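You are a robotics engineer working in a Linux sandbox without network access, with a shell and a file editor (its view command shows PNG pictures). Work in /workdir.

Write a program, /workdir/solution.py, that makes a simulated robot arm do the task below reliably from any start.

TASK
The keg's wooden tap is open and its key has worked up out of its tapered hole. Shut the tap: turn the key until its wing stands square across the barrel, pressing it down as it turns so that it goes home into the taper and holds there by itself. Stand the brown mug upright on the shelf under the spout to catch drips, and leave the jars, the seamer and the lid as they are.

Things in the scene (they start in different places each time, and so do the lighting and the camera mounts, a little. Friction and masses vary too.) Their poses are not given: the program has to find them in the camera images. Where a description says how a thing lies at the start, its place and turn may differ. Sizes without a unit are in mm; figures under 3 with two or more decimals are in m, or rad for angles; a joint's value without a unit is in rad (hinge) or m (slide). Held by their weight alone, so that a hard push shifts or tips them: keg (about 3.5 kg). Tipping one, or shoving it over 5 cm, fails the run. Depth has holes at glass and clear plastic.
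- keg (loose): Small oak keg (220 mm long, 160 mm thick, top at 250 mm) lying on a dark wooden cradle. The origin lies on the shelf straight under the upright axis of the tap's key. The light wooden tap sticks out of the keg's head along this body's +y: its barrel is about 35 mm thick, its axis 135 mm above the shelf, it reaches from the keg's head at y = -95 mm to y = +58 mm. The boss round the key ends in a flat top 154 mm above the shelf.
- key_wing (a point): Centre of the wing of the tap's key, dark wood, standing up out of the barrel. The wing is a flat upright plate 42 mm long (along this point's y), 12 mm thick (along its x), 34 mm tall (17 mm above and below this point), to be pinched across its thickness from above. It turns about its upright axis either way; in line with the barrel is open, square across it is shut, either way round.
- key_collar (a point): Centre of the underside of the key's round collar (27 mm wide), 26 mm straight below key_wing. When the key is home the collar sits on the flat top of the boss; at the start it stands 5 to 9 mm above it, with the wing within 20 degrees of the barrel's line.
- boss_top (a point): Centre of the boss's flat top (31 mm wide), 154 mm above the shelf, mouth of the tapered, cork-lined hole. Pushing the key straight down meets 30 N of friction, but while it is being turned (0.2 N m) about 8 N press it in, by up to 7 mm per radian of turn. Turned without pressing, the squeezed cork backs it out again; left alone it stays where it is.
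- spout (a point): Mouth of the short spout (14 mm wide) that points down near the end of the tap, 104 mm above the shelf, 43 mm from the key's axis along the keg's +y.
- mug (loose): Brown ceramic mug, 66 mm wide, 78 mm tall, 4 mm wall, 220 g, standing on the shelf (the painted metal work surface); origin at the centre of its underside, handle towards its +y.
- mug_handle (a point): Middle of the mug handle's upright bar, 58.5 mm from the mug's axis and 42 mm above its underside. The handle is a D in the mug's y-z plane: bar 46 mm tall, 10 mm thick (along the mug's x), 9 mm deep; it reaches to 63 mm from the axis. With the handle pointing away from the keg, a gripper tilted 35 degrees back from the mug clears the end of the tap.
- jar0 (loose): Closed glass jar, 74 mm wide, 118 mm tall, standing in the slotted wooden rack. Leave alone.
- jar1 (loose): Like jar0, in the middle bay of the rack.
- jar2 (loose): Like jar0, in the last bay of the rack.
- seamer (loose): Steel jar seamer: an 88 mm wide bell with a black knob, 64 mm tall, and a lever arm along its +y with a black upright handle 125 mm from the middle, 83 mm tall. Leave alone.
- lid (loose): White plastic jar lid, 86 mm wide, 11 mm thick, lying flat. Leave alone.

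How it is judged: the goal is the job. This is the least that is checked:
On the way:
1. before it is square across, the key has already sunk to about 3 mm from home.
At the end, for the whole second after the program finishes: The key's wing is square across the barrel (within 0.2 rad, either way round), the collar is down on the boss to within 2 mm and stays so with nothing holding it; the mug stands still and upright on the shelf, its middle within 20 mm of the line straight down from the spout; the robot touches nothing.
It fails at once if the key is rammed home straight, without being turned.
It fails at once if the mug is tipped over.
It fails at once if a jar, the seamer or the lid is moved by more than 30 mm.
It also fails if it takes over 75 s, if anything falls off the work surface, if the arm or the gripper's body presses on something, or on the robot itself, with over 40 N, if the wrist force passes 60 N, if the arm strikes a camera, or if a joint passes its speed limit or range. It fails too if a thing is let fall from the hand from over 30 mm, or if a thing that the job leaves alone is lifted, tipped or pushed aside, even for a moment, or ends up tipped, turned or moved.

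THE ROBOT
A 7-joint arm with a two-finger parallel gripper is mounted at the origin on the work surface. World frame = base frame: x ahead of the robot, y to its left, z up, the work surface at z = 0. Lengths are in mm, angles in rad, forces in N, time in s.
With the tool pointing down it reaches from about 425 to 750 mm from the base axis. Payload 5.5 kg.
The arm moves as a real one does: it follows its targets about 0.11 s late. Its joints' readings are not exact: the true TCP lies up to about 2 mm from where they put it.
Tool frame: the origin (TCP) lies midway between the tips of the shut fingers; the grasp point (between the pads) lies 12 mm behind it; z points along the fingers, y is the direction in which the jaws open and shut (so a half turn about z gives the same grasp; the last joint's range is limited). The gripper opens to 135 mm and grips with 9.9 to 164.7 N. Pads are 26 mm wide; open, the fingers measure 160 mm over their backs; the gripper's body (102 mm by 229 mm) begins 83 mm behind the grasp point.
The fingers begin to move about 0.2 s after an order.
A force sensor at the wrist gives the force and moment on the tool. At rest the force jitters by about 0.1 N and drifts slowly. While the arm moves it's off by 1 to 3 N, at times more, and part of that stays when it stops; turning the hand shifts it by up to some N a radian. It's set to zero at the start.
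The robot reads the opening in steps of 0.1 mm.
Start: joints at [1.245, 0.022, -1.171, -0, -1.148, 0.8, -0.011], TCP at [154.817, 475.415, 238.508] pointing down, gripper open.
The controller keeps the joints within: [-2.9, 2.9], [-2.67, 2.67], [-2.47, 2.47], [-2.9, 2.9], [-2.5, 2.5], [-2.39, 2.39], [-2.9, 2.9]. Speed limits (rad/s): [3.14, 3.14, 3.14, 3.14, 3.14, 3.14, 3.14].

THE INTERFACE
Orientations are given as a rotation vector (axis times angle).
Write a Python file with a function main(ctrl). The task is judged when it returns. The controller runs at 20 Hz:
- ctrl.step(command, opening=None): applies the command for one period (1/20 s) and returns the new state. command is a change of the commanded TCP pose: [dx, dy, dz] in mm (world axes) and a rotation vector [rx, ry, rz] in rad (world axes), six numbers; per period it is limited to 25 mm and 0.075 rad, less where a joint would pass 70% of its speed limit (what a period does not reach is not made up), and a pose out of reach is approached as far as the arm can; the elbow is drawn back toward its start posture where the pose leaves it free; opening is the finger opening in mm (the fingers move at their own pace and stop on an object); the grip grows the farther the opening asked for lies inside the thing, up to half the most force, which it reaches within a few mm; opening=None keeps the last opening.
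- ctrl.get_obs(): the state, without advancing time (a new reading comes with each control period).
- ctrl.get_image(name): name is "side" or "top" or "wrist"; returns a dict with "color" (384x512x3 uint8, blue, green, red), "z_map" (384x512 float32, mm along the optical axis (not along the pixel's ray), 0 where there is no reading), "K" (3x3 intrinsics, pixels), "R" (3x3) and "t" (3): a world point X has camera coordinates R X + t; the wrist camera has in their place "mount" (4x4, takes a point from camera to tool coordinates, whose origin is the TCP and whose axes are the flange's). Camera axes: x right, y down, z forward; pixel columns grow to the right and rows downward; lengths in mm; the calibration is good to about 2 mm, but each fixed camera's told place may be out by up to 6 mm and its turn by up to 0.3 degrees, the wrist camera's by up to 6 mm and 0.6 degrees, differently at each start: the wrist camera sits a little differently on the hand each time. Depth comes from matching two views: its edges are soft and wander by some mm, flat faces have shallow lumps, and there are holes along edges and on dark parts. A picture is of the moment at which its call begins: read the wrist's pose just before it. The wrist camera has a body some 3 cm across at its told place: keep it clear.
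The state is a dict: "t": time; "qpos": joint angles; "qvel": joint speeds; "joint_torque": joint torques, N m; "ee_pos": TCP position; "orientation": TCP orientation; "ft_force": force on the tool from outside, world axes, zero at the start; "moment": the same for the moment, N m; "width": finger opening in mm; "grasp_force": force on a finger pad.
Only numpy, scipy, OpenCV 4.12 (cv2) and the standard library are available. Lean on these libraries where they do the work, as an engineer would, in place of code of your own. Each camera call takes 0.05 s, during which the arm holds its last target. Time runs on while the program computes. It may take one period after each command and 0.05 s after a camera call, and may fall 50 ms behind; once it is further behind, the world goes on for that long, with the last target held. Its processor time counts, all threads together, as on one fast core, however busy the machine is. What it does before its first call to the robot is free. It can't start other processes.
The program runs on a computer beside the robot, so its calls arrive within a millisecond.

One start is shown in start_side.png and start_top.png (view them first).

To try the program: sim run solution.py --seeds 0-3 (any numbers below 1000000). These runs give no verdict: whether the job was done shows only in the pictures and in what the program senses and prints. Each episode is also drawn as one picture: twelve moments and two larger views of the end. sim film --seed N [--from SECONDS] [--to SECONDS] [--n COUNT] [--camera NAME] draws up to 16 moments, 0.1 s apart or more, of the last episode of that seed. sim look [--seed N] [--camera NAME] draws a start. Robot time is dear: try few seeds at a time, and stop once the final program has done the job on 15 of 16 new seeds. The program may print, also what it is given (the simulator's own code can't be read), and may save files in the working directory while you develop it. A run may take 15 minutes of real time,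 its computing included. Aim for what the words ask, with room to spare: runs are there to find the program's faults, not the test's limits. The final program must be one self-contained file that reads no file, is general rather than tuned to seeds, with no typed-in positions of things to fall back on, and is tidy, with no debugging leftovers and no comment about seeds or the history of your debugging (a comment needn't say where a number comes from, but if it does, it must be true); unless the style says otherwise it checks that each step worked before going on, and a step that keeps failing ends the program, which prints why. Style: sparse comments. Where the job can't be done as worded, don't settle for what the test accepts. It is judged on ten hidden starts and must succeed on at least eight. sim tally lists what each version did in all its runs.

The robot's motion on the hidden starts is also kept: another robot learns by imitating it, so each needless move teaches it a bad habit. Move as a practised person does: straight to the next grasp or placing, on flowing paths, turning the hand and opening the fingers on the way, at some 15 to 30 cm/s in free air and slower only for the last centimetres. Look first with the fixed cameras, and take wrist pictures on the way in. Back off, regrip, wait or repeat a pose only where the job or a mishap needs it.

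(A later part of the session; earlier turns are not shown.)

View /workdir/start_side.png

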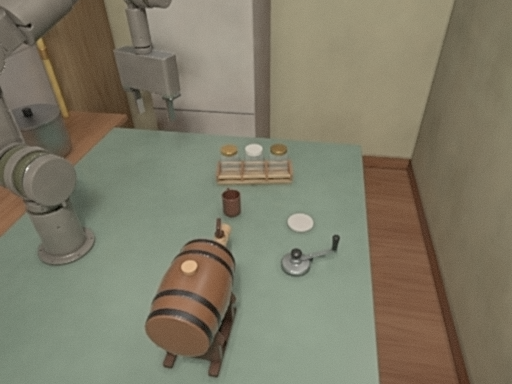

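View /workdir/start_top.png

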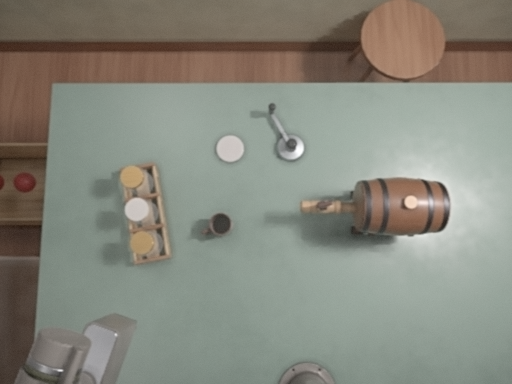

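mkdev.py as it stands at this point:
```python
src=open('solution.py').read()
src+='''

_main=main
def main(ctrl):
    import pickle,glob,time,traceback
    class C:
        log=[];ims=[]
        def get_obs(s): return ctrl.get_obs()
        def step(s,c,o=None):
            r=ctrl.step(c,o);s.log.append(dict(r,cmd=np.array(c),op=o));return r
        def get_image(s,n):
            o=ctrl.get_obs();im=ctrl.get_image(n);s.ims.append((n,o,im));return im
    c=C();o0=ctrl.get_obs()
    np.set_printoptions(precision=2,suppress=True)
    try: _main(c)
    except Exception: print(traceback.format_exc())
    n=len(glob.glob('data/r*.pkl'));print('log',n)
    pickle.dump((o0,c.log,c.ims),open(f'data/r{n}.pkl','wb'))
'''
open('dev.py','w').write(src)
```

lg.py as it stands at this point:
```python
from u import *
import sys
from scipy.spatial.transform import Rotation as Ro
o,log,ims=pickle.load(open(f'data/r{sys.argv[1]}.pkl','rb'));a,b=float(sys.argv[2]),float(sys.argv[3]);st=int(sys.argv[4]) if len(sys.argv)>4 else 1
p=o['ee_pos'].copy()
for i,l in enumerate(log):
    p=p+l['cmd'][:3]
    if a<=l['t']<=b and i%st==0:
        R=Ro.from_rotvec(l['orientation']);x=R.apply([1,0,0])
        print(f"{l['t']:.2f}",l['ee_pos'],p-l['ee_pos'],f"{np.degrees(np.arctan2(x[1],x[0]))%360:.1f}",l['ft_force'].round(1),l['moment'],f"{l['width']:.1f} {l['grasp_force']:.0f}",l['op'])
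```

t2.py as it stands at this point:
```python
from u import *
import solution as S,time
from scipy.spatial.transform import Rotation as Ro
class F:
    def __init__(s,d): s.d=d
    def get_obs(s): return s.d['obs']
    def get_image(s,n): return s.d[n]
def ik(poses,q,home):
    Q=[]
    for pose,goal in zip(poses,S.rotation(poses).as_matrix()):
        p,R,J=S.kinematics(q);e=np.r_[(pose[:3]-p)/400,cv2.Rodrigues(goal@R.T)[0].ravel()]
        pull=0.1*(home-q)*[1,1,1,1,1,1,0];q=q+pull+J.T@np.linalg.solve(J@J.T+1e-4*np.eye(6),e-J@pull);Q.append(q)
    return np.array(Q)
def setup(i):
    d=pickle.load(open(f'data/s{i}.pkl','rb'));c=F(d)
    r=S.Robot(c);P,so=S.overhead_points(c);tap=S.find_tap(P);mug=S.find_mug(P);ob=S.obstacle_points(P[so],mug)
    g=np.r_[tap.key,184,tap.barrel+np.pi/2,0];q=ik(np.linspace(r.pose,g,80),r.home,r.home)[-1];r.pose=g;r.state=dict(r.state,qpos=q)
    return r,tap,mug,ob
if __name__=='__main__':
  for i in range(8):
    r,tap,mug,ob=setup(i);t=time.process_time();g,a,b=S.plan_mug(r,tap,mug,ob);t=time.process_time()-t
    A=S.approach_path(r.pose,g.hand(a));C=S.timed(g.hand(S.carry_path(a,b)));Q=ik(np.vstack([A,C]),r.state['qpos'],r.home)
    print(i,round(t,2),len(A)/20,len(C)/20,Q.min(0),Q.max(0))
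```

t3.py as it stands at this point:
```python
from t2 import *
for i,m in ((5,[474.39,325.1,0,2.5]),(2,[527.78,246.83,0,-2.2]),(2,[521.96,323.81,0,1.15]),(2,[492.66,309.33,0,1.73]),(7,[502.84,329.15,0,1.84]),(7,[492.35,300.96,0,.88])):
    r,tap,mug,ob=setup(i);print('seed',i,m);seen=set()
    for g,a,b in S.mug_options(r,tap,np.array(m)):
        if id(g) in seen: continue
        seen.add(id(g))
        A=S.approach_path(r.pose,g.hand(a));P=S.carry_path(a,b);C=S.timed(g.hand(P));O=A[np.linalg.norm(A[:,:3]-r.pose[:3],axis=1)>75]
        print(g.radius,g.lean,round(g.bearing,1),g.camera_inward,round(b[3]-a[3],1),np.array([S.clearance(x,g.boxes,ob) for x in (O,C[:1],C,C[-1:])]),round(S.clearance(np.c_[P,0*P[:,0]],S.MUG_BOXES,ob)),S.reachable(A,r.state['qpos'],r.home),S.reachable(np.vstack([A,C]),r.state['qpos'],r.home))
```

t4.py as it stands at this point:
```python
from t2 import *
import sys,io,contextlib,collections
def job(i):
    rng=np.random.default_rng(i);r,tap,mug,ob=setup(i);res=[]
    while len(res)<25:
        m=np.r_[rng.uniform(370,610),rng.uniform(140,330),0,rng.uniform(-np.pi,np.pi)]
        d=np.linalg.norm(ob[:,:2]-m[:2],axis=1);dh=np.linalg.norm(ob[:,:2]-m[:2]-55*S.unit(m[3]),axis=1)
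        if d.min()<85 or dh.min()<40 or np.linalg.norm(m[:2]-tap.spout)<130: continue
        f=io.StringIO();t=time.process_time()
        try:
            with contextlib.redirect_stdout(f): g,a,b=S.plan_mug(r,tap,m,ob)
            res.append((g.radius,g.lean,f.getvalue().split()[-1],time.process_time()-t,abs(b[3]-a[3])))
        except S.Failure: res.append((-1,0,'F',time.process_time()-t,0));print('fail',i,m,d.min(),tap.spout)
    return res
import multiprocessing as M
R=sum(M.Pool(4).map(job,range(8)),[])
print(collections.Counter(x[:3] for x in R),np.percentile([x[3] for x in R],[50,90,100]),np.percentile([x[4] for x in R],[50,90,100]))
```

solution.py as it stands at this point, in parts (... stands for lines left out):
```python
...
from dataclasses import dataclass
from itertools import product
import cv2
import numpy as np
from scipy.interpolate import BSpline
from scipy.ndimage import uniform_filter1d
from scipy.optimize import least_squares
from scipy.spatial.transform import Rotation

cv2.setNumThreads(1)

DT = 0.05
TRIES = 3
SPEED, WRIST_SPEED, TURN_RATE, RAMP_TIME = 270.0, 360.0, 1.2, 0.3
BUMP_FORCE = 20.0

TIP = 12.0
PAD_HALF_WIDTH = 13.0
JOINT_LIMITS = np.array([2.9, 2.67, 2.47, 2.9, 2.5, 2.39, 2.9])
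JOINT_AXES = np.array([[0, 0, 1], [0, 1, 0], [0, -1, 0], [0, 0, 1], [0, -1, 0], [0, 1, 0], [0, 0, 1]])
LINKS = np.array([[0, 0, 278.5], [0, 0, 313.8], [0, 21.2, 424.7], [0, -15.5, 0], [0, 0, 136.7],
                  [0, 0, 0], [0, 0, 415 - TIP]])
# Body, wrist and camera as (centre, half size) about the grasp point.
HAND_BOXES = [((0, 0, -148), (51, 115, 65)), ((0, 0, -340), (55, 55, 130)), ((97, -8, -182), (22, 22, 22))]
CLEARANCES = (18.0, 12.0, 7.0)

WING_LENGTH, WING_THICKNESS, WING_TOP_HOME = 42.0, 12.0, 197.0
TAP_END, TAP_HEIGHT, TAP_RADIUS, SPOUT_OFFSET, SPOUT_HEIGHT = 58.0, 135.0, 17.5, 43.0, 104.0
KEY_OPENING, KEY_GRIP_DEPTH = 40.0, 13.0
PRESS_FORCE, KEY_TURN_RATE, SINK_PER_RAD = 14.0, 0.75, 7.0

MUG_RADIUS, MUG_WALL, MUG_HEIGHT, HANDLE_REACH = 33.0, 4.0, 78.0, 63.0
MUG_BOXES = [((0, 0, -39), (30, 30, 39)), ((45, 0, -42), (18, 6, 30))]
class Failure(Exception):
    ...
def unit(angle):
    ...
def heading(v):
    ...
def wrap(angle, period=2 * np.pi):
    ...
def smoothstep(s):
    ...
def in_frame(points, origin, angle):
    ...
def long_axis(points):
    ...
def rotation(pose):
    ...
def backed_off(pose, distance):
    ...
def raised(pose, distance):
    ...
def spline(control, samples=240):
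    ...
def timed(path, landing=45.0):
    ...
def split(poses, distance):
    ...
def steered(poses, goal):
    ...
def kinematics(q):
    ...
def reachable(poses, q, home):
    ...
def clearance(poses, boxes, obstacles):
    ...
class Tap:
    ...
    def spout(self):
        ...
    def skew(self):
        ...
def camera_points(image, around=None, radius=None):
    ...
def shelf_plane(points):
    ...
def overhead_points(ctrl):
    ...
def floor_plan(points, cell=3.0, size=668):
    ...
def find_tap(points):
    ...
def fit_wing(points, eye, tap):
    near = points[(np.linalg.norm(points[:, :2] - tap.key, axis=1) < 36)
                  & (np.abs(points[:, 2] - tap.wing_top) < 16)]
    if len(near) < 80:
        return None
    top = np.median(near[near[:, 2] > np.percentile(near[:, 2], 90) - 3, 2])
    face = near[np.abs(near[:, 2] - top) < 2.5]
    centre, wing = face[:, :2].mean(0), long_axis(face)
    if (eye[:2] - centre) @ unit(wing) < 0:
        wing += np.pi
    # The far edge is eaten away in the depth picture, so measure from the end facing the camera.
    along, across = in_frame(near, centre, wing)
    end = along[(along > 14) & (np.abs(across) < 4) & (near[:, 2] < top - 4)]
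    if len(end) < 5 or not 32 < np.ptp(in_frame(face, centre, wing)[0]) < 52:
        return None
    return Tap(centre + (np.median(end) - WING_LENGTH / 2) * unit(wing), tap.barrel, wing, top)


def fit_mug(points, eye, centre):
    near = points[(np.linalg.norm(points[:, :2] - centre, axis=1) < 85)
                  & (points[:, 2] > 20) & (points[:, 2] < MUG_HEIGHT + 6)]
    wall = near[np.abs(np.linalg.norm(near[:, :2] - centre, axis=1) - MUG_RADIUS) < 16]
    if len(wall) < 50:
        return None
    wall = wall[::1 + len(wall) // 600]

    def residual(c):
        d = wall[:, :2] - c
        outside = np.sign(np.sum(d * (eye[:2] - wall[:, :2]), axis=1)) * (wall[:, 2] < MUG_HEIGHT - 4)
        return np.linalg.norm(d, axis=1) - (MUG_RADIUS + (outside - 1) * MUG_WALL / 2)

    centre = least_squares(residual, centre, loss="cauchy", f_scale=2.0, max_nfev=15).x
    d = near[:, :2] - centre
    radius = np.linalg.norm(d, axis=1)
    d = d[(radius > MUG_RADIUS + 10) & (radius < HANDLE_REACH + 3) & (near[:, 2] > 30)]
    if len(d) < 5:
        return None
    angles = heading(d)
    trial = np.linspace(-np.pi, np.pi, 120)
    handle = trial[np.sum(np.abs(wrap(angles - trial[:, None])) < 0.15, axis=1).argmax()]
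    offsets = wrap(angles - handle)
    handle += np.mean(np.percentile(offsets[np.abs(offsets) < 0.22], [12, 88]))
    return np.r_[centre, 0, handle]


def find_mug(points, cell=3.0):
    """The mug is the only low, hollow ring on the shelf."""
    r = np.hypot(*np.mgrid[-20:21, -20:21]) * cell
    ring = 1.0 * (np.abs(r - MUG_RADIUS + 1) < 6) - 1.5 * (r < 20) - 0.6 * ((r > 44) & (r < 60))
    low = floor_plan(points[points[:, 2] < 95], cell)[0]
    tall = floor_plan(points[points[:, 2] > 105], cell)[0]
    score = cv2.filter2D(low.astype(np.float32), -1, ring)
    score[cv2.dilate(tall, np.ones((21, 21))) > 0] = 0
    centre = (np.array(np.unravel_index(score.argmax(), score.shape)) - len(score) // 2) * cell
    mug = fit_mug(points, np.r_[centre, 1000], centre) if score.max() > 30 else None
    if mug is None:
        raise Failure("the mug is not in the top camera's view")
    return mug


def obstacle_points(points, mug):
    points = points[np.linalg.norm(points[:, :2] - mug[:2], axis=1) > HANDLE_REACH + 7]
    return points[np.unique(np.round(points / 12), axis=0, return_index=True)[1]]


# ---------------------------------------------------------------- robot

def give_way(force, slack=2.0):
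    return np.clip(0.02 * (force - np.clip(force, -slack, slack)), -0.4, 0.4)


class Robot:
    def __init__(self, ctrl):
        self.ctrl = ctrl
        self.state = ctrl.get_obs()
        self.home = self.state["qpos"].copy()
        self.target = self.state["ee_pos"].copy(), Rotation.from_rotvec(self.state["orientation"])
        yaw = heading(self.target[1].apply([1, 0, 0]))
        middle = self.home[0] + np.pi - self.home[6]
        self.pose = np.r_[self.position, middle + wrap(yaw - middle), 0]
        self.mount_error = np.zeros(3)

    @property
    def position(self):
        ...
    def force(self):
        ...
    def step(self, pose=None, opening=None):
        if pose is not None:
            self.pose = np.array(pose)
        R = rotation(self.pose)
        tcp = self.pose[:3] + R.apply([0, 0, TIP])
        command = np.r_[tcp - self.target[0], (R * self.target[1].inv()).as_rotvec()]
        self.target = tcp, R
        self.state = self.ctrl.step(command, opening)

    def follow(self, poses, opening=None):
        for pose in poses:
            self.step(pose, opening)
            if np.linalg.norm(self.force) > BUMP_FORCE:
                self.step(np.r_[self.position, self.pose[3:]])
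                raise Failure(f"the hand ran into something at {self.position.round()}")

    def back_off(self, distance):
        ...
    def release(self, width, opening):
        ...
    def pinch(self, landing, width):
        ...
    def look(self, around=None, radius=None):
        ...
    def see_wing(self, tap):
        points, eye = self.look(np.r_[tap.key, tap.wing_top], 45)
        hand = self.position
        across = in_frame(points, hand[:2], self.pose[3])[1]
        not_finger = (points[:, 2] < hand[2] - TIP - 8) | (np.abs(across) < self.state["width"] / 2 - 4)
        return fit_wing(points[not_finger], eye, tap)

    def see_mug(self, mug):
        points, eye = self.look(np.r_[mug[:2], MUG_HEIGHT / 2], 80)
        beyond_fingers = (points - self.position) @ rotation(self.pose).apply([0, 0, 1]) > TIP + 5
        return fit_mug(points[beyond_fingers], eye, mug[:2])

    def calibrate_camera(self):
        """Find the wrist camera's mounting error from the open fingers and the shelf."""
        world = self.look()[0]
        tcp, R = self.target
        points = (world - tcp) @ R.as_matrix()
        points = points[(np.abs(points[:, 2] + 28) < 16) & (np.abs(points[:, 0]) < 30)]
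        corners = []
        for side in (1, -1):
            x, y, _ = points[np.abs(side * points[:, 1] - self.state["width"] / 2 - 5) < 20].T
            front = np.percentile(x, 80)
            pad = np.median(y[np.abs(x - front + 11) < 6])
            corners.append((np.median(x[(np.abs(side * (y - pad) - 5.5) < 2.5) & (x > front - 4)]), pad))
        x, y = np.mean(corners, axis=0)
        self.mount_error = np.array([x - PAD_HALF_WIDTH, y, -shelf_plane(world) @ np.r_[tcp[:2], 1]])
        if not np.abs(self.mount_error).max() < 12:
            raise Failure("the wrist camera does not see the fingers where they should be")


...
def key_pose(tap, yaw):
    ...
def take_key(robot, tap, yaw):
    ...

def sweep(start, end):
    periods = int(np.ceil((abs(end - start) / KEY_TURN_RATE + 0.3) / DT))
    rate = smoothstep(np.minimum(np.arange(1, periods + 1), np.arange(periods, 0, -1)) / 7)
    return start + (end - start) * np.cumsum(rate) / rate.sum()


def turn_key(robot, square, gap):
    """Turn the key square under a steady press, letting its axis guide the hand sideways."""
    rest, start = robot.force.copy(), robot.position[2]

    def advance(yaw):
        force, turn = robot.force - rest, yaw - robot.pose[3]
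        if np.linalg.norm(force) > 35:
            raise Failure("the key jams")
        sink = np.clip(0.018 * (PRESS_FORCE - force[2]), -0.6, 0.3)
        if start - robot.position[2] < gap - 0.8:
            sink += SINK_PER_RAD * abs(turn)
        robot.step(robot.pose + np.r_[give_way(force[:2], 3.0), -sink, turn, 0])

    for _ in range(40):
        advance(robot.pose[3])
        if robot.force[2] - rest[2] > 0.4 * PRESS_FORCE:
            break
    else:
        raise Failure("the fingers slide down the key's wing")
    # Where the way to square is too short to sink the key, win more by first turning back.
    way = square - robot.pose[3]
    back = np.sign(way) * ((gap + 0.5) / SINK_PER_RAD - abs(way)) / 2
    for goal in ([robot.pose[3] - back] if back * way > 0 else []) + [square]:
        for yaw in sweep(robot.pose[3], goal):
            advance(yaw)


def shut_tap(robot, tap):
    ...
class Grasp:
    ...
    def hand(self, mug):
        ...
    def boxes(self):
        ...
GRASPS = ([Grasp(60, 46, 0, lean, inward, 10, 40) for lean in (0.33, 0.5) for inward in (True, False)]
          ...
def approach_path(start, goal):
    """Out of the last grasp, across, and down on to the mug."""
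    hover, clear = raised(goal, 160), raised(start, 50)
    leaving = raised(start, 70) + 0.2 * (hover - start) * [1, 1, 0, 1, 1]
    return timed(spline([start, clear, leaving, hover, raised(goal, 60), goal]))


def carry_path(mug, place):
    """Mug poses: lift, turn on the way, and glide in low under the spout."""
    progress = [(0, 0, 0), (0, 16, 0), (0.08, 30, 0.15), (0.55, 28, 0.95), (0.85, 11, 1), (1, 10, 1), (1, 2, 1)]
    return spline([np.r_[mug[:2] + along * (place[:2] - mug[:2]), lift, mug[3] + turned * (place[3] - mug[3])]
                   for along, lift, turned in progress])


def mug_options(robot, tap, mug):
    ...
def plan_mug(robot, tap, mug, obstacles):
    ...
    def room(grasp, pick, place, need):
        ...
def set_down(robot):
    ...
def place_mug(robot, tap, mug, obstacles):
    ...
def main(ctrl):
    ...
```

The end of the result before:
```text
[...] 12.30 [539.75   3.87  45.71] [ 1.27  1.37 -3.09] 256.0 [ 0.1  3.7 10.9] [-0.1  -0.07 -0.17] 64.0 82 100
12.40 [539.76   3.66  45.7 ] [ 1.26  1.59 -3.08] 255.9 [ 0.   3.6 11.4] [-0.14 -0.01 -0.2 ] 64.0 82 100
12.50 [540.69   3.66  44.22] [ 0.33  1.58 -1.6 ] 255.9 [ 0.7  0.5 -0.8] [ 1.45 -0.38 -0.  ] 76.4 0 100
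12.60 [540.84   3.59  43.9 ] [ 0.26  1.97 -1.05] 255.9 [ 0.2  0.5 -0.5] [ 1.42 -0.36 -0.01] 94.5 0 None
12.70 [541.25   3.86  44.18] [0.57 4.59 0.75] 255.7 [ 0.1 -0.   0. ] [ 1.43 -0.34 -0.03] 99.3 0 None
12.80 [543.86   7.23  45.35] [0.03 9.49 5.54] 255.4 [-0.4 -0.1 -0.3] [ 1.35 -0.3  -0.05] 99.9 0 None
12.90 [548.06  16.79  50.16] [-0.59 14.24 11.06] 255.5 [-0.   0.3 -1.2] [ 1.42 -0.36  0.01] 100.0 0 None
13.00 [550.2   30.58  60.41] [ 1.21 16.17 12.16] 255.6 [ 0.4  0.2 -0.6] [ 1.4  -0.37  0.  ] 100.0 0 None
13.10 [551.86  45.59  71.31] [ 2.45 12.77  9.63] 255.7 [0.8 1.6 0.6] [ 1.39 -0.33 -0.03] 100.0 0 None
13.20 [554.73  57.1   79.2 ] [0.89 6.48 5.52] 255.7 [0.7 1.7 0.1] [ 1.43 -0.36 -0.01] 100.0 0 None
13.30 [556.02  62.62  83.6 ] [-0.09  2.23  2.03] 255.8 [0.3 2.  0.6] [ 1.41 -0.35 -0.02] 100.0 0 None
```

```bash
cd /workdir; python3 - <<'E'
s=open('solution.py').read()
def rep(a,b,n=1):
    global s
    assert s.count(a)>=1,a
    s=s.replace(a,b)
rep('''        for pose in poses:
            self.step(pose, opening)
            if np.linalg.norm(self.force) > BUMP_FORCE:''','''        for pose in poses:
            self.step(pose, opening)
            if np.linalg.norm(self.force - self.force_drift) > BUMP_FORCE:''')
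rep('''        self.state = self.ctrl.step(command, opening)
''','''        self.state = self.ctrl.step(command, opening)
        self.force_drift += np.clip(0.2 * (self.force - self.force_drift), -0.6, 0.6)
''')
rep('''        self.mount_error = np.zeros(3)
''','''        self.mount_error = np.zeros(3)
        self.force_drift = np.zeros(3)
''')
rep("BUMP_FORCE = 20.0","BUMP_FORCE = 25.0")
rep('''    rest, start = robot.force.copy(), robot.position[2]
''','''    rest, start = robot.force[2], robot.position[2]
''')
rep('''        force, turn = robot.force - rest, yaw - robot.pose[3]
''','''        # The sideways force is read from the moment, which stays true as the hand turns.
        mx, my, _ = (robot.state["moment"] - free_moment) / SENSOR_LEVER
        force, turn = np.array([-my, mx, robot.force[2] - rest]), yaw - robot.pose[3]
''')
rep("give_way(force[:2], 3.0)","give_way(force[:2])")
rep("robot.force[2] - rest[2] > 0.4","robot.force[2] - rest > 0.4")
rep("def turn_key(robot, square, gap):","def turn_key(robot, square, gap):")
rep('(robot.state["moment"] - free_moment) / SENSOR_LEVER','robot.state["moment"] / SENSOR_LEVER')
rep("PAD_HALF_WIDTH = 13.0","PAD_HALF_WIDTH = 13.0\nSENSOR_LEVER = 0.25  # m")
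rep('''def give_way(force, slack=2.0):
    return np.clip(0.02 * (force - np.clip(force, -slack, slack)), -0.4, 0.4)''','''def give_way(force):
    return np.clip(0.02 * (force - np.clip(force, -2, 2)), -0.4, 0.4)''')
rep("tap.key, axis=1) < 36)","tap.key, axis=1) < 46)")
rep("tap.wing_top], 45)","tap.wing_top], 55)")
# mug fitting
a=s.index("def fit_mug");b=s.index("def find_mug")
s=s[:a]+'''def fit_mug(points, eye, centre):
    wall = points[(np.abs(np.linalg.norm(points[:, :2] - centre, axis=1) - MUG_RADIUS) < 18)
                  & (points[:, 2] > 20) & (points[:, 2] < MUG_HEIGHT + 6)]
    if len(wall) < 50:
        return None
    wall = wall[::1 + len(wall) // 600]

    def residual(c):
        d = wall[:, :2] - c
        outside = np.sign(np.sum(d * (eye[:2] - wall[:, :2]), axis=1)) * (wall[:, 2] < MUG_HEIGHT - 4)
        return np.linalg.norm(d, axis=1) - (MUG_RADIUS + (outside - 1) * MUG_WALL / 2)

    fit = least_squares(residual, centre, loss="cauchy", f_scale=2.0, max_nfev=15)
    print("DBG res", np.median(np.abs(fit.fun)).round(2))
    return fit.x if np.median(np.abs(fit.fun)) < 5 else None


def fit_handle(points, centre):
    d = points[(points[:, 2] > 30) & (points[:, 2] < MUG_HEIGHT), :2] - centre
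    radius = np.linalg.norm(d, axis=1)
    angles = heading(d[(radius > MUG_RADIUS + 10) & (radius < HANDLE_REACH + 3)])
    if len(angles) < 5:
        return None
    trial = np.linspace(-np.pi, np.pi, 120)
    handle = trial[np.sum(np.abs(wrap(angles - trial[:, None])) < 0.15, axis=1).argmax()]
    offsets = wrap(angles - handle)
    return handle + np.mean(np.percentile(offsets[np.abs(offsets) < 0.22], [12, 88]))


'''+s[b:]
rep('''    mug = fit_mug(points, np.r_[centre, 1000], centre) if score.max() > 30 else None
    if mug is None:
        raise Failure("the mug is not in the top camera's view")
    return mug
''','''    centre = fit_mug(points, np.r_[centre, 1000], centre) if score.max() > 30 else None
    handle = None if centre is None else fit_handle(points, centre)
    if handle is None:
        raise Failure("the mug is not in the top camera's view")
    print("DBG score", score.max())
    return np.r_[centre, 0, handle]
''')
a=s.index("    def see_mug");b=s.index("    def calibrate_camera")
s=s[:a]+'''    def see_mug(self, mug, handle_in_view):
        points, eye = self.look(np.r_[mug[:2], MUG_HEIGHT / 2], 80)
        points = points[(points - self.position) @ rotation(self.pose).apply([0, 0, 1]) > TIP + 5]
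        centre = fit_mug(points, eye, mug[:2])
        if centre is None:
            return None
        handle = fit_handle(points, centre) if handle_in_view else mug[3]
        return None if handle is None else np.r_[centre, 0, mug[3] + wrap(handle - mug[3])]

'''+s[b:]
a=s.index("def carry_path");b=s.index("def main")
s=s[:a]+'''def carry_path(mug, place, bow):
    """Mug poses: lift, turn on the way, bowed toward the robot if asked, and glide in low under the spout."""
    inward = -bow * unit(heading(mug + place))
    control = [(0, 0, 0, 0), (0, 18, 0, 0), (0.08, 30, 0.15, 1), (0.55, 28, 0.95, 1), (0.85, 11, 1, 0),
               (1, 10, 1, 0), (1, 0, 1, 0)]
    return spline([np.r_[mug[:2] + along * (place - mug)[:2] + bowed * inward, lift, mug[3] + turned * (place - mug)[3]]
                   for along, lift, turned, bowed in control])


def mug_options(robot, tap, mug):
    """Every grasp, final heading and route, those with the least turning of the hand first."""
    options = []
    for grasp, swing, bow in product(GRASPS, (0, -0.35, 0.35, -0.7, 0.7), (0, 110)):
        ends = []
        for spot, handle in (mug[:2], mug[3]), (tap.spout, tap.barrel + swing - grasp.bearing):
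            pose = np.r_[spot, 0, handle]
            yaw, middle = grasp.hand(pose)[3], heading(spot) + np.pi
            pose[3] += middle + wrap(yaw - middle) - yaw
            ends.append(pose)
        effort = (0.6 * abs(grasp.hand(ends[0])[3] - robot.pose[3]) + abs(ends[1][3] - ends[0][3])
                  + 1.2 * grasp.lean + 0.6 * abs(swing) + bow / 40)
        options.append((effort, grasp, *ends, bow))
    return [option[1:] for option in sorted(options, key=lambda option: option[0])]


def plan_mug(robot, tap, mug, obstacles):
    """The easiest option that is within reach and leaves good room, or else the one with the most room."""
    # The top camera sees neither the spout nor the underside of the tap's end.
    end = [np.r_[tap.key + TAP_END * unit(tap.barrel) + across * unit(tap.barrel + np.pi / 2), TAP_HEIGHT + up]
           for across, up in TAP_RADIUS * unit(np.arange(8) * np.pi / 4).T]
    obstacles = np.vstack([obstacles, end, np.r_[tap.spout, SPOUT_HEIGHT]])
    best, most_room = None, LEAST_ROOM
    for option in mug_options(robot, tap, mug):
        grasp, pick, place, bow = option
        if clearance(grasp.hand(np.array([pick, place])), grasp.boxes, obstacles) <= most_room:
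            continue
        approach, carry = approach_path(robot.pose, grasp.hand(pick)), carry_path(pick, place, bow)
        away = approach[np.linalg.norm(approach[:, :3] - robot.pose[:3], axis=1) > 75]
        mugs = np.vstack([carry[::10], place])
        room = min(clearance(np.vstack([away[::2], grasp.hand(mugs)]), grasp.boxes, obstacles),
                   clearance(np.pad(mugs, ((0, 0), (0, 1))), MUG_BOXES, obstacles) + 5)
        if room > most_room and reachable(np.vstack([approach, timed(grasp.hand(carry))]), robot.state["qpos"], robot.home):
            best, most_room = option, room
            if room > GOOD_ROOM:
                break
    if best is None:
        raise Failure("there is no room to bring the mug under the spout")
    print("DBG plan", best, round(most_room))
    return best


def set_down(robot, landing, height):
    """Finish the way down until the shelf takes the mug or the hand is back at the height it was taken at."""
    rest = robot.force[2]
    creep = landing[-1] - np.arange(1, 21)[:, None] * [0, 0, 0.2, 0, 0]
    for pose in np.vstack([landing, creep]):
        robot.step(pose)
        if robot.force[2] - rest > 3.5 or robot.position[2] < height + 0.4:
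            print("DBG down", (robot.force[2] - rest).round(1), (robot.position[2] - height).round(1), (robot.position - landing[-1][:3]).round(1))
            robot.pose[2] = robot.position[2] - 0.5
            return
    raise Failure("the mug does not come down on the shelf")


def place_mug(robot, tap, mug, obstacles):
    for _ in range(TRIES):
        grasp, pick, place, bow = plan_mug(robot, tap, mug, obstacles)
        by_handle = grasp.radius > MUG_RADIUS
        far, near = split(approach_path(robot.pose, grasp.hand(pick)), 95)
        robot.follow(far[:len(far) // 3])
        robot.follow(far[len(far) // 3:], grasp.opening)
        seen = robot.see_mug(pick, by_handle)
        print("DBG mug", mug, seen)
        if seen is None or abs(seen[3] - pick[3]) > 0.4:
            mug, why = mug if seen is None else seen, "the wrist camera does not find the mug as expected"
            continue
        mug = seen
        if robot.pinch(steered(near, grasp.hand(mug)), grasp.width):
            height = robot.position[2]
            mug[:2] += robot.pose[:2] - grasp.hand(mug)[:2]
            far, near = split(timed(grasp.hand(carry_path(mug, place, bow)), landing=20), 6)
            robot.follow(far)
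            if abs(robot.state["width"] - grasp.width) > 4:
                raise Failure("the mug slipped out of the fingers")
            set_down(robot, near, height)
            mug = place
        robot.release(robot.state["width"], grasp.opening)
        robot.back_off(75)
        mug = robot.see_mug(mug, False)
        if mug is None:
            raise Failure("the mug is not seen standing where it was let go")
        miss = np.linalg.norm(mug[:2] - tap.spout)
        print("DBG miss", miss.round(1), mug, place)
        if miss < 12:
            return
        why = f"the mug stands {miss:.0f} mm from under the spout"
    raise Failure(why)


'''+s[b:]
rep("CLEARANCES = (18.0, 12.0, 7.0)","GOOD_ROOM, LEAST_ROOM = 16.0, 6.0")
open('solution.py','w').write(s)
E
sed -i 's/g,a,b=S.plan_mug/g,a,b,bow=S.plan_mug/' t4.py; sed -i "s/f.getvalue().split()\[-1\]/(bow,min(16,int(f.getvalue().split()[-1])\/\/4*4))/" t4.py;  OMP_NUM_THREADS=1 python3 t4.py | grep -v DBG
```

```text
Counter({(60, 0.33, (0, 16)): 145, (0, 0.96, (0, 16)): 39, (0, 0.96, (110, 16)): 8, (0, 0.96, (0, 12)): 3, (60, 0.33, (110, 16)): 2, (60, 0.33, (110, 8)): 1, (0, 0.96, (110, 8)): 1, (0, 0.96, (0, 8)): 1}) [0.05 0.31 1.3 ] [0.66 2.11 3.97]
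```

```bash
cd /workdir; python3 mkdev.py; sim run dev.py --seeds 4-7 | cut -c1-230
```

```text
seed 4: ran (14.7 s)
  peaks (forces smoothed over 0.04 s; joint_speed as a share of its limit): {'wrist_N': 19.46, 'joint_speed': 0.47}
  printed:
    DBG res 2.52
    DBG score 121.4
    DBG top [493.4  -90.45] [75.5   1.42] wrist [500.22 -91.3 ] 1.1 203.6 [500.3 -91.6 191.6]
    DBG end [501.1 -92.  184.6]
    DBG after [500.19 -92.28] 0.26 0.024
    DBG plan (Grasp(radius=0, height=50, bearing=2.441592653589793, lean=0.96, camera_inward=True, width=66.0, opening=100), array([455.92, 232.77,   0.  ,  -2.53]), array([510.96, -50.65,   0.  ,  -1.82]), 0) 17
    DBG res 0.54
    DBG mug [455.92 232.77   0.    -2.53] [453.39 236.22   0.    -2.53]
    DBG down 5.5 -0.1 [0.4 0.3 0.3]
    DBG res 0.48
    DBG miss 1.2 [510.03 -49.96   0.    -1.82] [510.96 -50.65   0.    -1.82]
    The tap is shut and the mug stands under the spout.
    log 6
seed 5: ran (15.85 s)
  peaks (forces smoothed over 0.04 s; joint_speed as a share of its limit): {'wrist_N': 8.9, 'joint_speed': 0.4}
  printed:
    DBG res 3.25
    DBG score 108.8
    DBG top [ 628.31 -113.01] [81.83 -0.42] wrist [ 631.81 -112.91] -8.2 204.0 [ 631.6 -113.1  190.1]
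    DBG end [ 633.1 -112.9  182.3]
    DBG after [ 633.51 -112.94] -0.84 0.027
    DBG plan (Grasp(radius=60, height=46, bearing=0, lean=0.33, camera_inward=False, width=10, opening=40), array([390.82, 214.75,   0.  ,   2.24]), array([639.62, -70.37,   0.  ,   2.13]), 0) 17
    DBG res 0.63
    DBG mug [390.82 214.75   0.     2.24] [385.55 211.17   0.     2.22]
    DBG down -0.6 0.4 [1.1 0.6 1.1]
    DBG res 0.65
    DBG miss 1.3 [640.83 -70.01   0.     2.13] [639.62 -70.37   0.     2.13]
    The tap is shut and the mug stands under the spout.
    log 3
seed 6: ran (14.88 s, 0.13 s of it while the program computed)
  peaks (forces smoothed over 0.04 s; joint_speed as a share of its limit): {'wrist_N': 17.31, 'joint_speed': 0.33}
  printed:
    DBG res 3.46
    DBG score 133.6
    DBG top [427.77 -16.01] [86.01  4.89] wrist [429.52 -12.67] 10.3 203.0 [429.5 -13.4 190.6]
    DBG end [429.4 -13.3 184.2]
    DBG after [429.71 -13.04] -0.18 0.03
    DBG plan (Grasp(radius=0, height=50, bearing=3.491592653589793, lean=0.96, camera_inward=True, width=66.0, opening=100), array([474.49, 169.27,   0.  ,  -2.46]), array([432.71,  29.86,   0.  ,  -2.34]), 110) 16
    DBG res 0.56
    DBG mug [474.49 169.27   0.    -2.46] [473.95 167.69   0.    -2.46]
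    DBG down -0.3 0.3 [0.5 0.9 0.9]
    DBG res 0.46
    DBG miss 1.2 [431.53  29.76   0.    -2.34] [432.71  29.86   0.    -2.34]
    The tap is shut and the mug stands under the spout.
    log 4
seed 7: ran (16.15 s)
  peaks (forces smoothed over 0.04 s; joint_speed as a share of its limit): {'wrist_N': 19.83, 'joint_speed': 0.28}
  printed:
    DBG res 3.22
    DBG score 143.6
    DBG top [ 595.69 -137.73] [81.18 -0.06] wrist [ 600.18 -136.67] 2.1 204.4 [ 600.2 -137.6  191.9]
    DBG end [ 600.9 -137.6  183.5]
    DBG after [ 600.73 -137.82] -0.62 0.032
    DBG plan (Grasp(radius=60, height=46, bearing=0, lean=0.33, camera_inward=False, width=10, opening=40), array([446.99, 315.71,   0.  ,   2.85]), array([607.33, -95.33,   0.  ,   2.12]), 0) 17
    DBG res 0.65
    DBG mug [446.99 315.71   0.     2.85] [444.24 316.32   0.     2.87]
    DBG down 0.5 0.3 [1.6 0.6 1.1]
    DBG res 0.69
    DBG miss 1.5 [608.73 -94.68   0.     2.12] [607.33 -95.33   0.     2.12]
    The tap is shut and the mug stands under the spout.
    log 5
seed 4 drawn, picture: /workdir/pics/film_16_4.png
seed 5 drawn, picture: /workdir/pics/film_16_5.png
seed 6 drawn, picture: /workdir/pics/film_16_6.png
seed 7 drawn, picture: /workdir/pics/film_16_7.png
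4 run
```

```bash
cd /workdir; python3 lg.py 3 3.6 7.6 2 | cut -c1-125; cat > t3.py <<'E'
from t2 import *
for i in (5,6,7):
    r,tap,mug,ob=setup(i);print('seed',i)
    end = [np.r_[tap.key + 58 * S.unit(tap.barrel) + across * S.unit(tap.barrel + np.pi / 2), 135 + up] for across, up in 17.5 * S.unit(np.arange(8) * np.pi / 4).T]
    ob=np.vstack([ob,end])
    for g,a,b,bow in S.mug_options(r,tap,mug)[:8]:
        A=S.approach_path(r.pose,g.hand(a));P=S.carry_path(a,b,bow);C=S.timed(g.hand(P));O=A[np.linalg.norm(A[:,:3]-r.pose[:3],axis=1)>75]
        c=[S.clearance(O[k:k+1],g.boxes,ob) for k in range(len(O))]
        print(g.radius,g.lean,round(g.bearing,1),g.camera_inward,bow,round(b[3]-a[3],1),np.argmin(c),np.array([S.clearance(x,g.boxes,ob) for x in (O,C[:1],C,C[-1:])]),round(S.clearance(np.c_[P,0*P[:,0]],S.MUG_BOXES,ob)),S.reachable(np.vstack([A,C]),r.state['qpos'],r.home))
E
python3 t3.py | grep -v DBG
```

View /workdir/pics/film_16_5.png

```text
3.60 [ 630.   -112.77  199.99] [  1.8   -0.13 -12.45] 254.3 [-0.4  0.3 -0.6] [-0.01 -0.03 -0.01] 40.0 0 None
3.70 [ 630.76 -112.91  189.05] [ 1.05  0.   -7.2 ] 253.8 [ 0.6  0.1 -0.7] [-0.02 -0.04 -0.02] 40.0 0 None
3.80 [ 631.09 -112.98  181.99] [ 0.72  0.07 -2.64] 253.7 [ 0.3 -0.9 -0.7] [-0.05 -0.03 -0.02] 40.0 0 0.0
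3.90 [ 631.16 -113.    178.66] [0.64 0.09 0.32] 253.6 [-0.1 -0.1 -0.7] [-0.01 -0.01 -0.01] 40.0 0 0.0
4.00 [ 631.32 -113.02  177.81] [0.48 0.11 1.18] 253.6 [ 0.1 -0.3  0. ] [-0.02 -0.02 -0.02] 35.6 0 0.0
4.10 [ 631.41 -113.03  177.72] [0.4  0.13 1.26] 253.6 [-0.4 -0.4 -0. ] [-0.01  0.02 -0.01] 18.1 0 0.0
4.20 [ 631.62 -113.08  178.1 ] [0.16 0.18 0.88] 253.6 [ 1.5 -1.9 -6.9] [-0.37 -0.45  0.09] 11.1 82 0.0
4.30 [ 631.4  -113.05  178.14] [0.38 0.15 0.31] 253.6 [ 1.4 -1.7 -8.7] [-0.33 -0.39  0.09] 11.1 82 None
4.40 [ 631.38 -113.05  178.11] [ 0.4   0.15 -0.22] 253.6 [-0.7 -1.  -6.7] [-0.15  0.27  0.1 ] 11.1 82 None
4.50 [ 631.53 -112.88  178.09] [ 0.25 -0.02 -0.68] 253.6 [-1.6 -4.2 -5.5] [-1.07  0.47  0.08] 11.1 82 None
4.60 [ 631.86 -112.79  178.05] [-0.09 -0.18 -1.07] 253.6 [-1.9 -4.1 -2.9] [-0.97  0.57  0.07] 11.1 82 None
4.70 [ 632.03 -112.82  177.99] [-0.26 -0.23 -1.36] 253.6 [-2.2 -2.8  0.2] [-0.54  0.65  0.06] 11.1 82 None
4.80 [ 632.11 -112.84  177.94] [-0.38 -0.22 -1.6 ] 253.5 [-2.4 -2.1  2.7] [-0.45  0.72  0.08] 11.1 82 None
4.90 [ 632.45 -112.84  177.89] [-0.75 -0.22 -1.92] 252.8 [-2.  -1.1  5.5] [-0.3   0.62  0.17] 11.1 82 None
5.00 [ 632.56 -112.85  177.61] [-0.89 -0.21 -2.13] 250.6 [-2.4 -0.9  6.5] [-0.26  0.63  0.19] 11.1 82 None
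5.10 [ 632.59 -112.86  177.18] [-0.94 -0.2  -2.23] 247.1 [-1.4  0.1  6.6] [-0.21  0.62  0.2 ] 11.1 82 None
5.20 [ 632.63 -112.85  176.68] [-0.99 -0.21 -2.25] 243.0 [-1.5 -0.7  7.1] [-0.18  0.61  0.19] 11.1 82 None
5.30 [ 632.66 -112.86  176.18] [-1.04 -0.2  -2.26] 238.9 [-0.7 -1.   5.8] [-0.15  0.59  0.19] 11.1 82 None
5.40 [ 632.69 -112.85  175.66] [-1.08 -0.21 -2.29] 234.7 [-0.7 -0.3  6.1] [-0.09  0.59  0.19] 11.1 82 None
5.50 [ 632.72 -112.85  175.15] [-1.12 -0.21 -2.34] 230.5 [-0.6 -0.5  6.8] [-0.09  0.56  0.18] 11.1 82 None
5.60 [ 632.76 -112.86  174.63] [-1.17 -0.2  -2.35] 226.3 [ 0.4 -0.5  6.6] [-0.04  0.53  0.18] 11.1 82 None
5.70 [ 632.79 -112.86  174.12] [-1.21 -0.2  -2.37] 222.1 [ 0.4 -0.5  7.1] [-0.    0.51  0.21] 11.1 82 None
5.80 [ 632.82 -112.87  173.6 ] [-1.25 -0.19 -2.36] 217.9 [-0.2 -0.7  7.5] [0.01 0.55 0.2 ] 11.1 82 None
5.90 [ 632.86 -112.88  173.09] [-1.29 -0.18 -2.33] 213.7 [ 0.2 -0.1  7.4] [0.07 0.48 0.23] 11.1 82 None
6.00 [ 632.88 -112.88  172.59] [-1.31 -0.18 -2.33] 209.5 [ 0.8 -0.3  7. ] [0.09 0.46 0.24] 11.1 82 None
6.10 [ 632.91 -112.88  172.08] [-1.34 -0.18 -2.34] 205.3 [ 0.4 -0.1  6.8] [0.06 0.47 0.23] 11.1 82 None
6.20 [ 632.95 -112.89  171.58] [-1.37 -0.17 -2.11] 201.1 [ 0.6 -0.7  6.6] [0.07 0.44 0.23] 11.1 82 None
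6.30 [ 632.94 -112.89  171.14] [-1.37 -0.17 -1.73] 196.9 [ 1.2 -0.8  2.6] [0.   0.29 0.28] 11.1 82 None
6.40 [ 632.95 -112.9   170.9 ] [-1.38 -0.16 -1.65] 192.7 [ 1.9 -0.6  2.3] [0.02 0.28 0.3 ] 11.1 82 None
6.50 [ 632.97 -112.89  170.71] [-1.4  -0.16 -1.63] 188.5 [ 3.2 -1.2  2.6] [-0.02  0.24  0.32] 11.1 82 None
6.60 [ 632.98 -112.9   170.53] [-1.41 -0.16 -1.61] 184.3 [ 2.4 -1.2  2.2] [-0.04  0.27  0.3 ] 11.1 82 None
6.70 [ 632.99 -112.9   170.34] [-1.42 -0.16 -1.59] 180.1 [ 2.4 -1.3  3.6] [-0.1   0.28  0.32] 11.1 82 None
6.80 [ 633.01 -112.91  170.31] [-1.44 -0.15 -1.65] 176.2 [ 1.9 -2.3  4.9] [-0.13  0.39  0.34] 11.1 82 None
6.90 [ 633.1  -112.93  170.29] [-1.53 -0.13 -1.72] 173.4 [ 2.  -1.9  5.1] [-0.08  0.36  0.32] 11.1 82 None
7.00 [ 633.24 -112.95  170.3 ] [-1.67 -0.11 -1.77] 172.1 [ 2.5 -1.6  5.4] [-0.03  0.34  0.35] 11.1 82 40.0
7.10 [ 633.27 -112.95  170.3 ] [-1.7  -0.11 -1.76] 171.8 [ 2.4 -1.8  5.4] [-0.04  0.33  0.33] 11.1 82 40.0
7.20 [ 633.54 -112.99  170.18] [-1.97 -0.07 -1.65] 171.7 [ 4.3 -1.2  0.4] [-0.03 -0.26  0.11] 15.5 0 40.0
7.30 [ 633.51 -112.98  169.88] [-1.93 -0.08 -1.34] 171.7 [ 4.2 -1.9 -0.2] [-0.07 -0.21  0.12] 32.7 0 40.0
7.45 [ 633.47 -112.98  169.82] [-1.92 -0.04  0.39] 171.7 [ 3.9 -2.  -0.4] [-0.09 -0.23  0.11] 39.7 0 None
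7.55 [ 633.37 -112.96  169.8 ] [-2.24  0.5   7.12] 171.7 [ 4.3 -2.1 -0.4] [-0.1  -0.26  0.11] 40.0 0 None
seed 5
60 0.33 0 False 0 -0.1 0 [37.01 82.78 17.01 17.01] 28 True
60 0.33 0 False 0 -0.4 0 [37.01 82.78 19.52 19.52] 28 True
60 0.5 0 False 0 -0.1 0 [36.56 66.47 33.34 33.34] 28 True
60 0.33 0 False 0 -0.8 0 [37.01 82.78 20.38 21.97] 28 True
60 0.5 0 False 0 -0.4 0 [36.56 66.47 24.92 24.92] 28 True
60 0.5 0 False 0 -0.8 0 [36.56 66.47 20.84 21.05] 28 True
60 0.33 0 False 0 -1.1 0 [37.01 82.78 19.52 19.52] 21 True
60 0.33 0 True 0 -0.1 0 [31.74 82.78 17.01 17.01] 28 True
seed 6
0 0.96 3.1 True 0 0.1 0 [35.12 90.45 16.59 16.59] 17 False
0 0.96 3.5 True 0 0.1 0 [35.24 62.69 19.16 19.16] 17 True
0 0.96 3.8 True 0 0.1 0 [35.05 59.09 24.14 24.14] 17 True
0 0.96 3.1 True 0 0.4 0 [35.12 90.45 19.16 19.16] 18 False
0 0.96 3.5 True 0 0.4 0 [35.24 62.69 24.14 24.14] 18 True
0 0.96 2.8 True 0 0.4 0 [34.99 95.6  16.59 16.59] 18 False
0 0.96 2.4 True 0 0.8 0 [34.88 62.57 16.59 16.59] 18 False
0 0.96 2.8 True 0 0.8 0 [34.99 95.6  19.16 19.16] 18 False
seed 7
60 0.33 0 False 0 -0.7 53 [22.62 22.74 17.01 17.01] 29 True
60 0.33 0 False 0 -1.1 53 [22.62 22.74 19.52 19.52] 29 True
60 0.5 0 False 0 -0.7 53 [24.53 24.53 24.53 33.34] 29 True
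60 0.33 0 False 0 -1.4 53 [22.62 22.74 22.74 24.41] 28 True
60 0.5 0 False 0 -1.1 53 [24.53 24.53 24.53 35.91] 29 True
60 0.5 0 False 0 -1.4 53 [24.53 24.53 24.49 40.24] 28 True
0 0.96 3.8 True 0 0.3 42 [ 0.    0.    0.   16.59] 28 False
0 0.96 3.5 True 0 0.7 49 [25.03 25.32 16.59 16.59] 29 False
```

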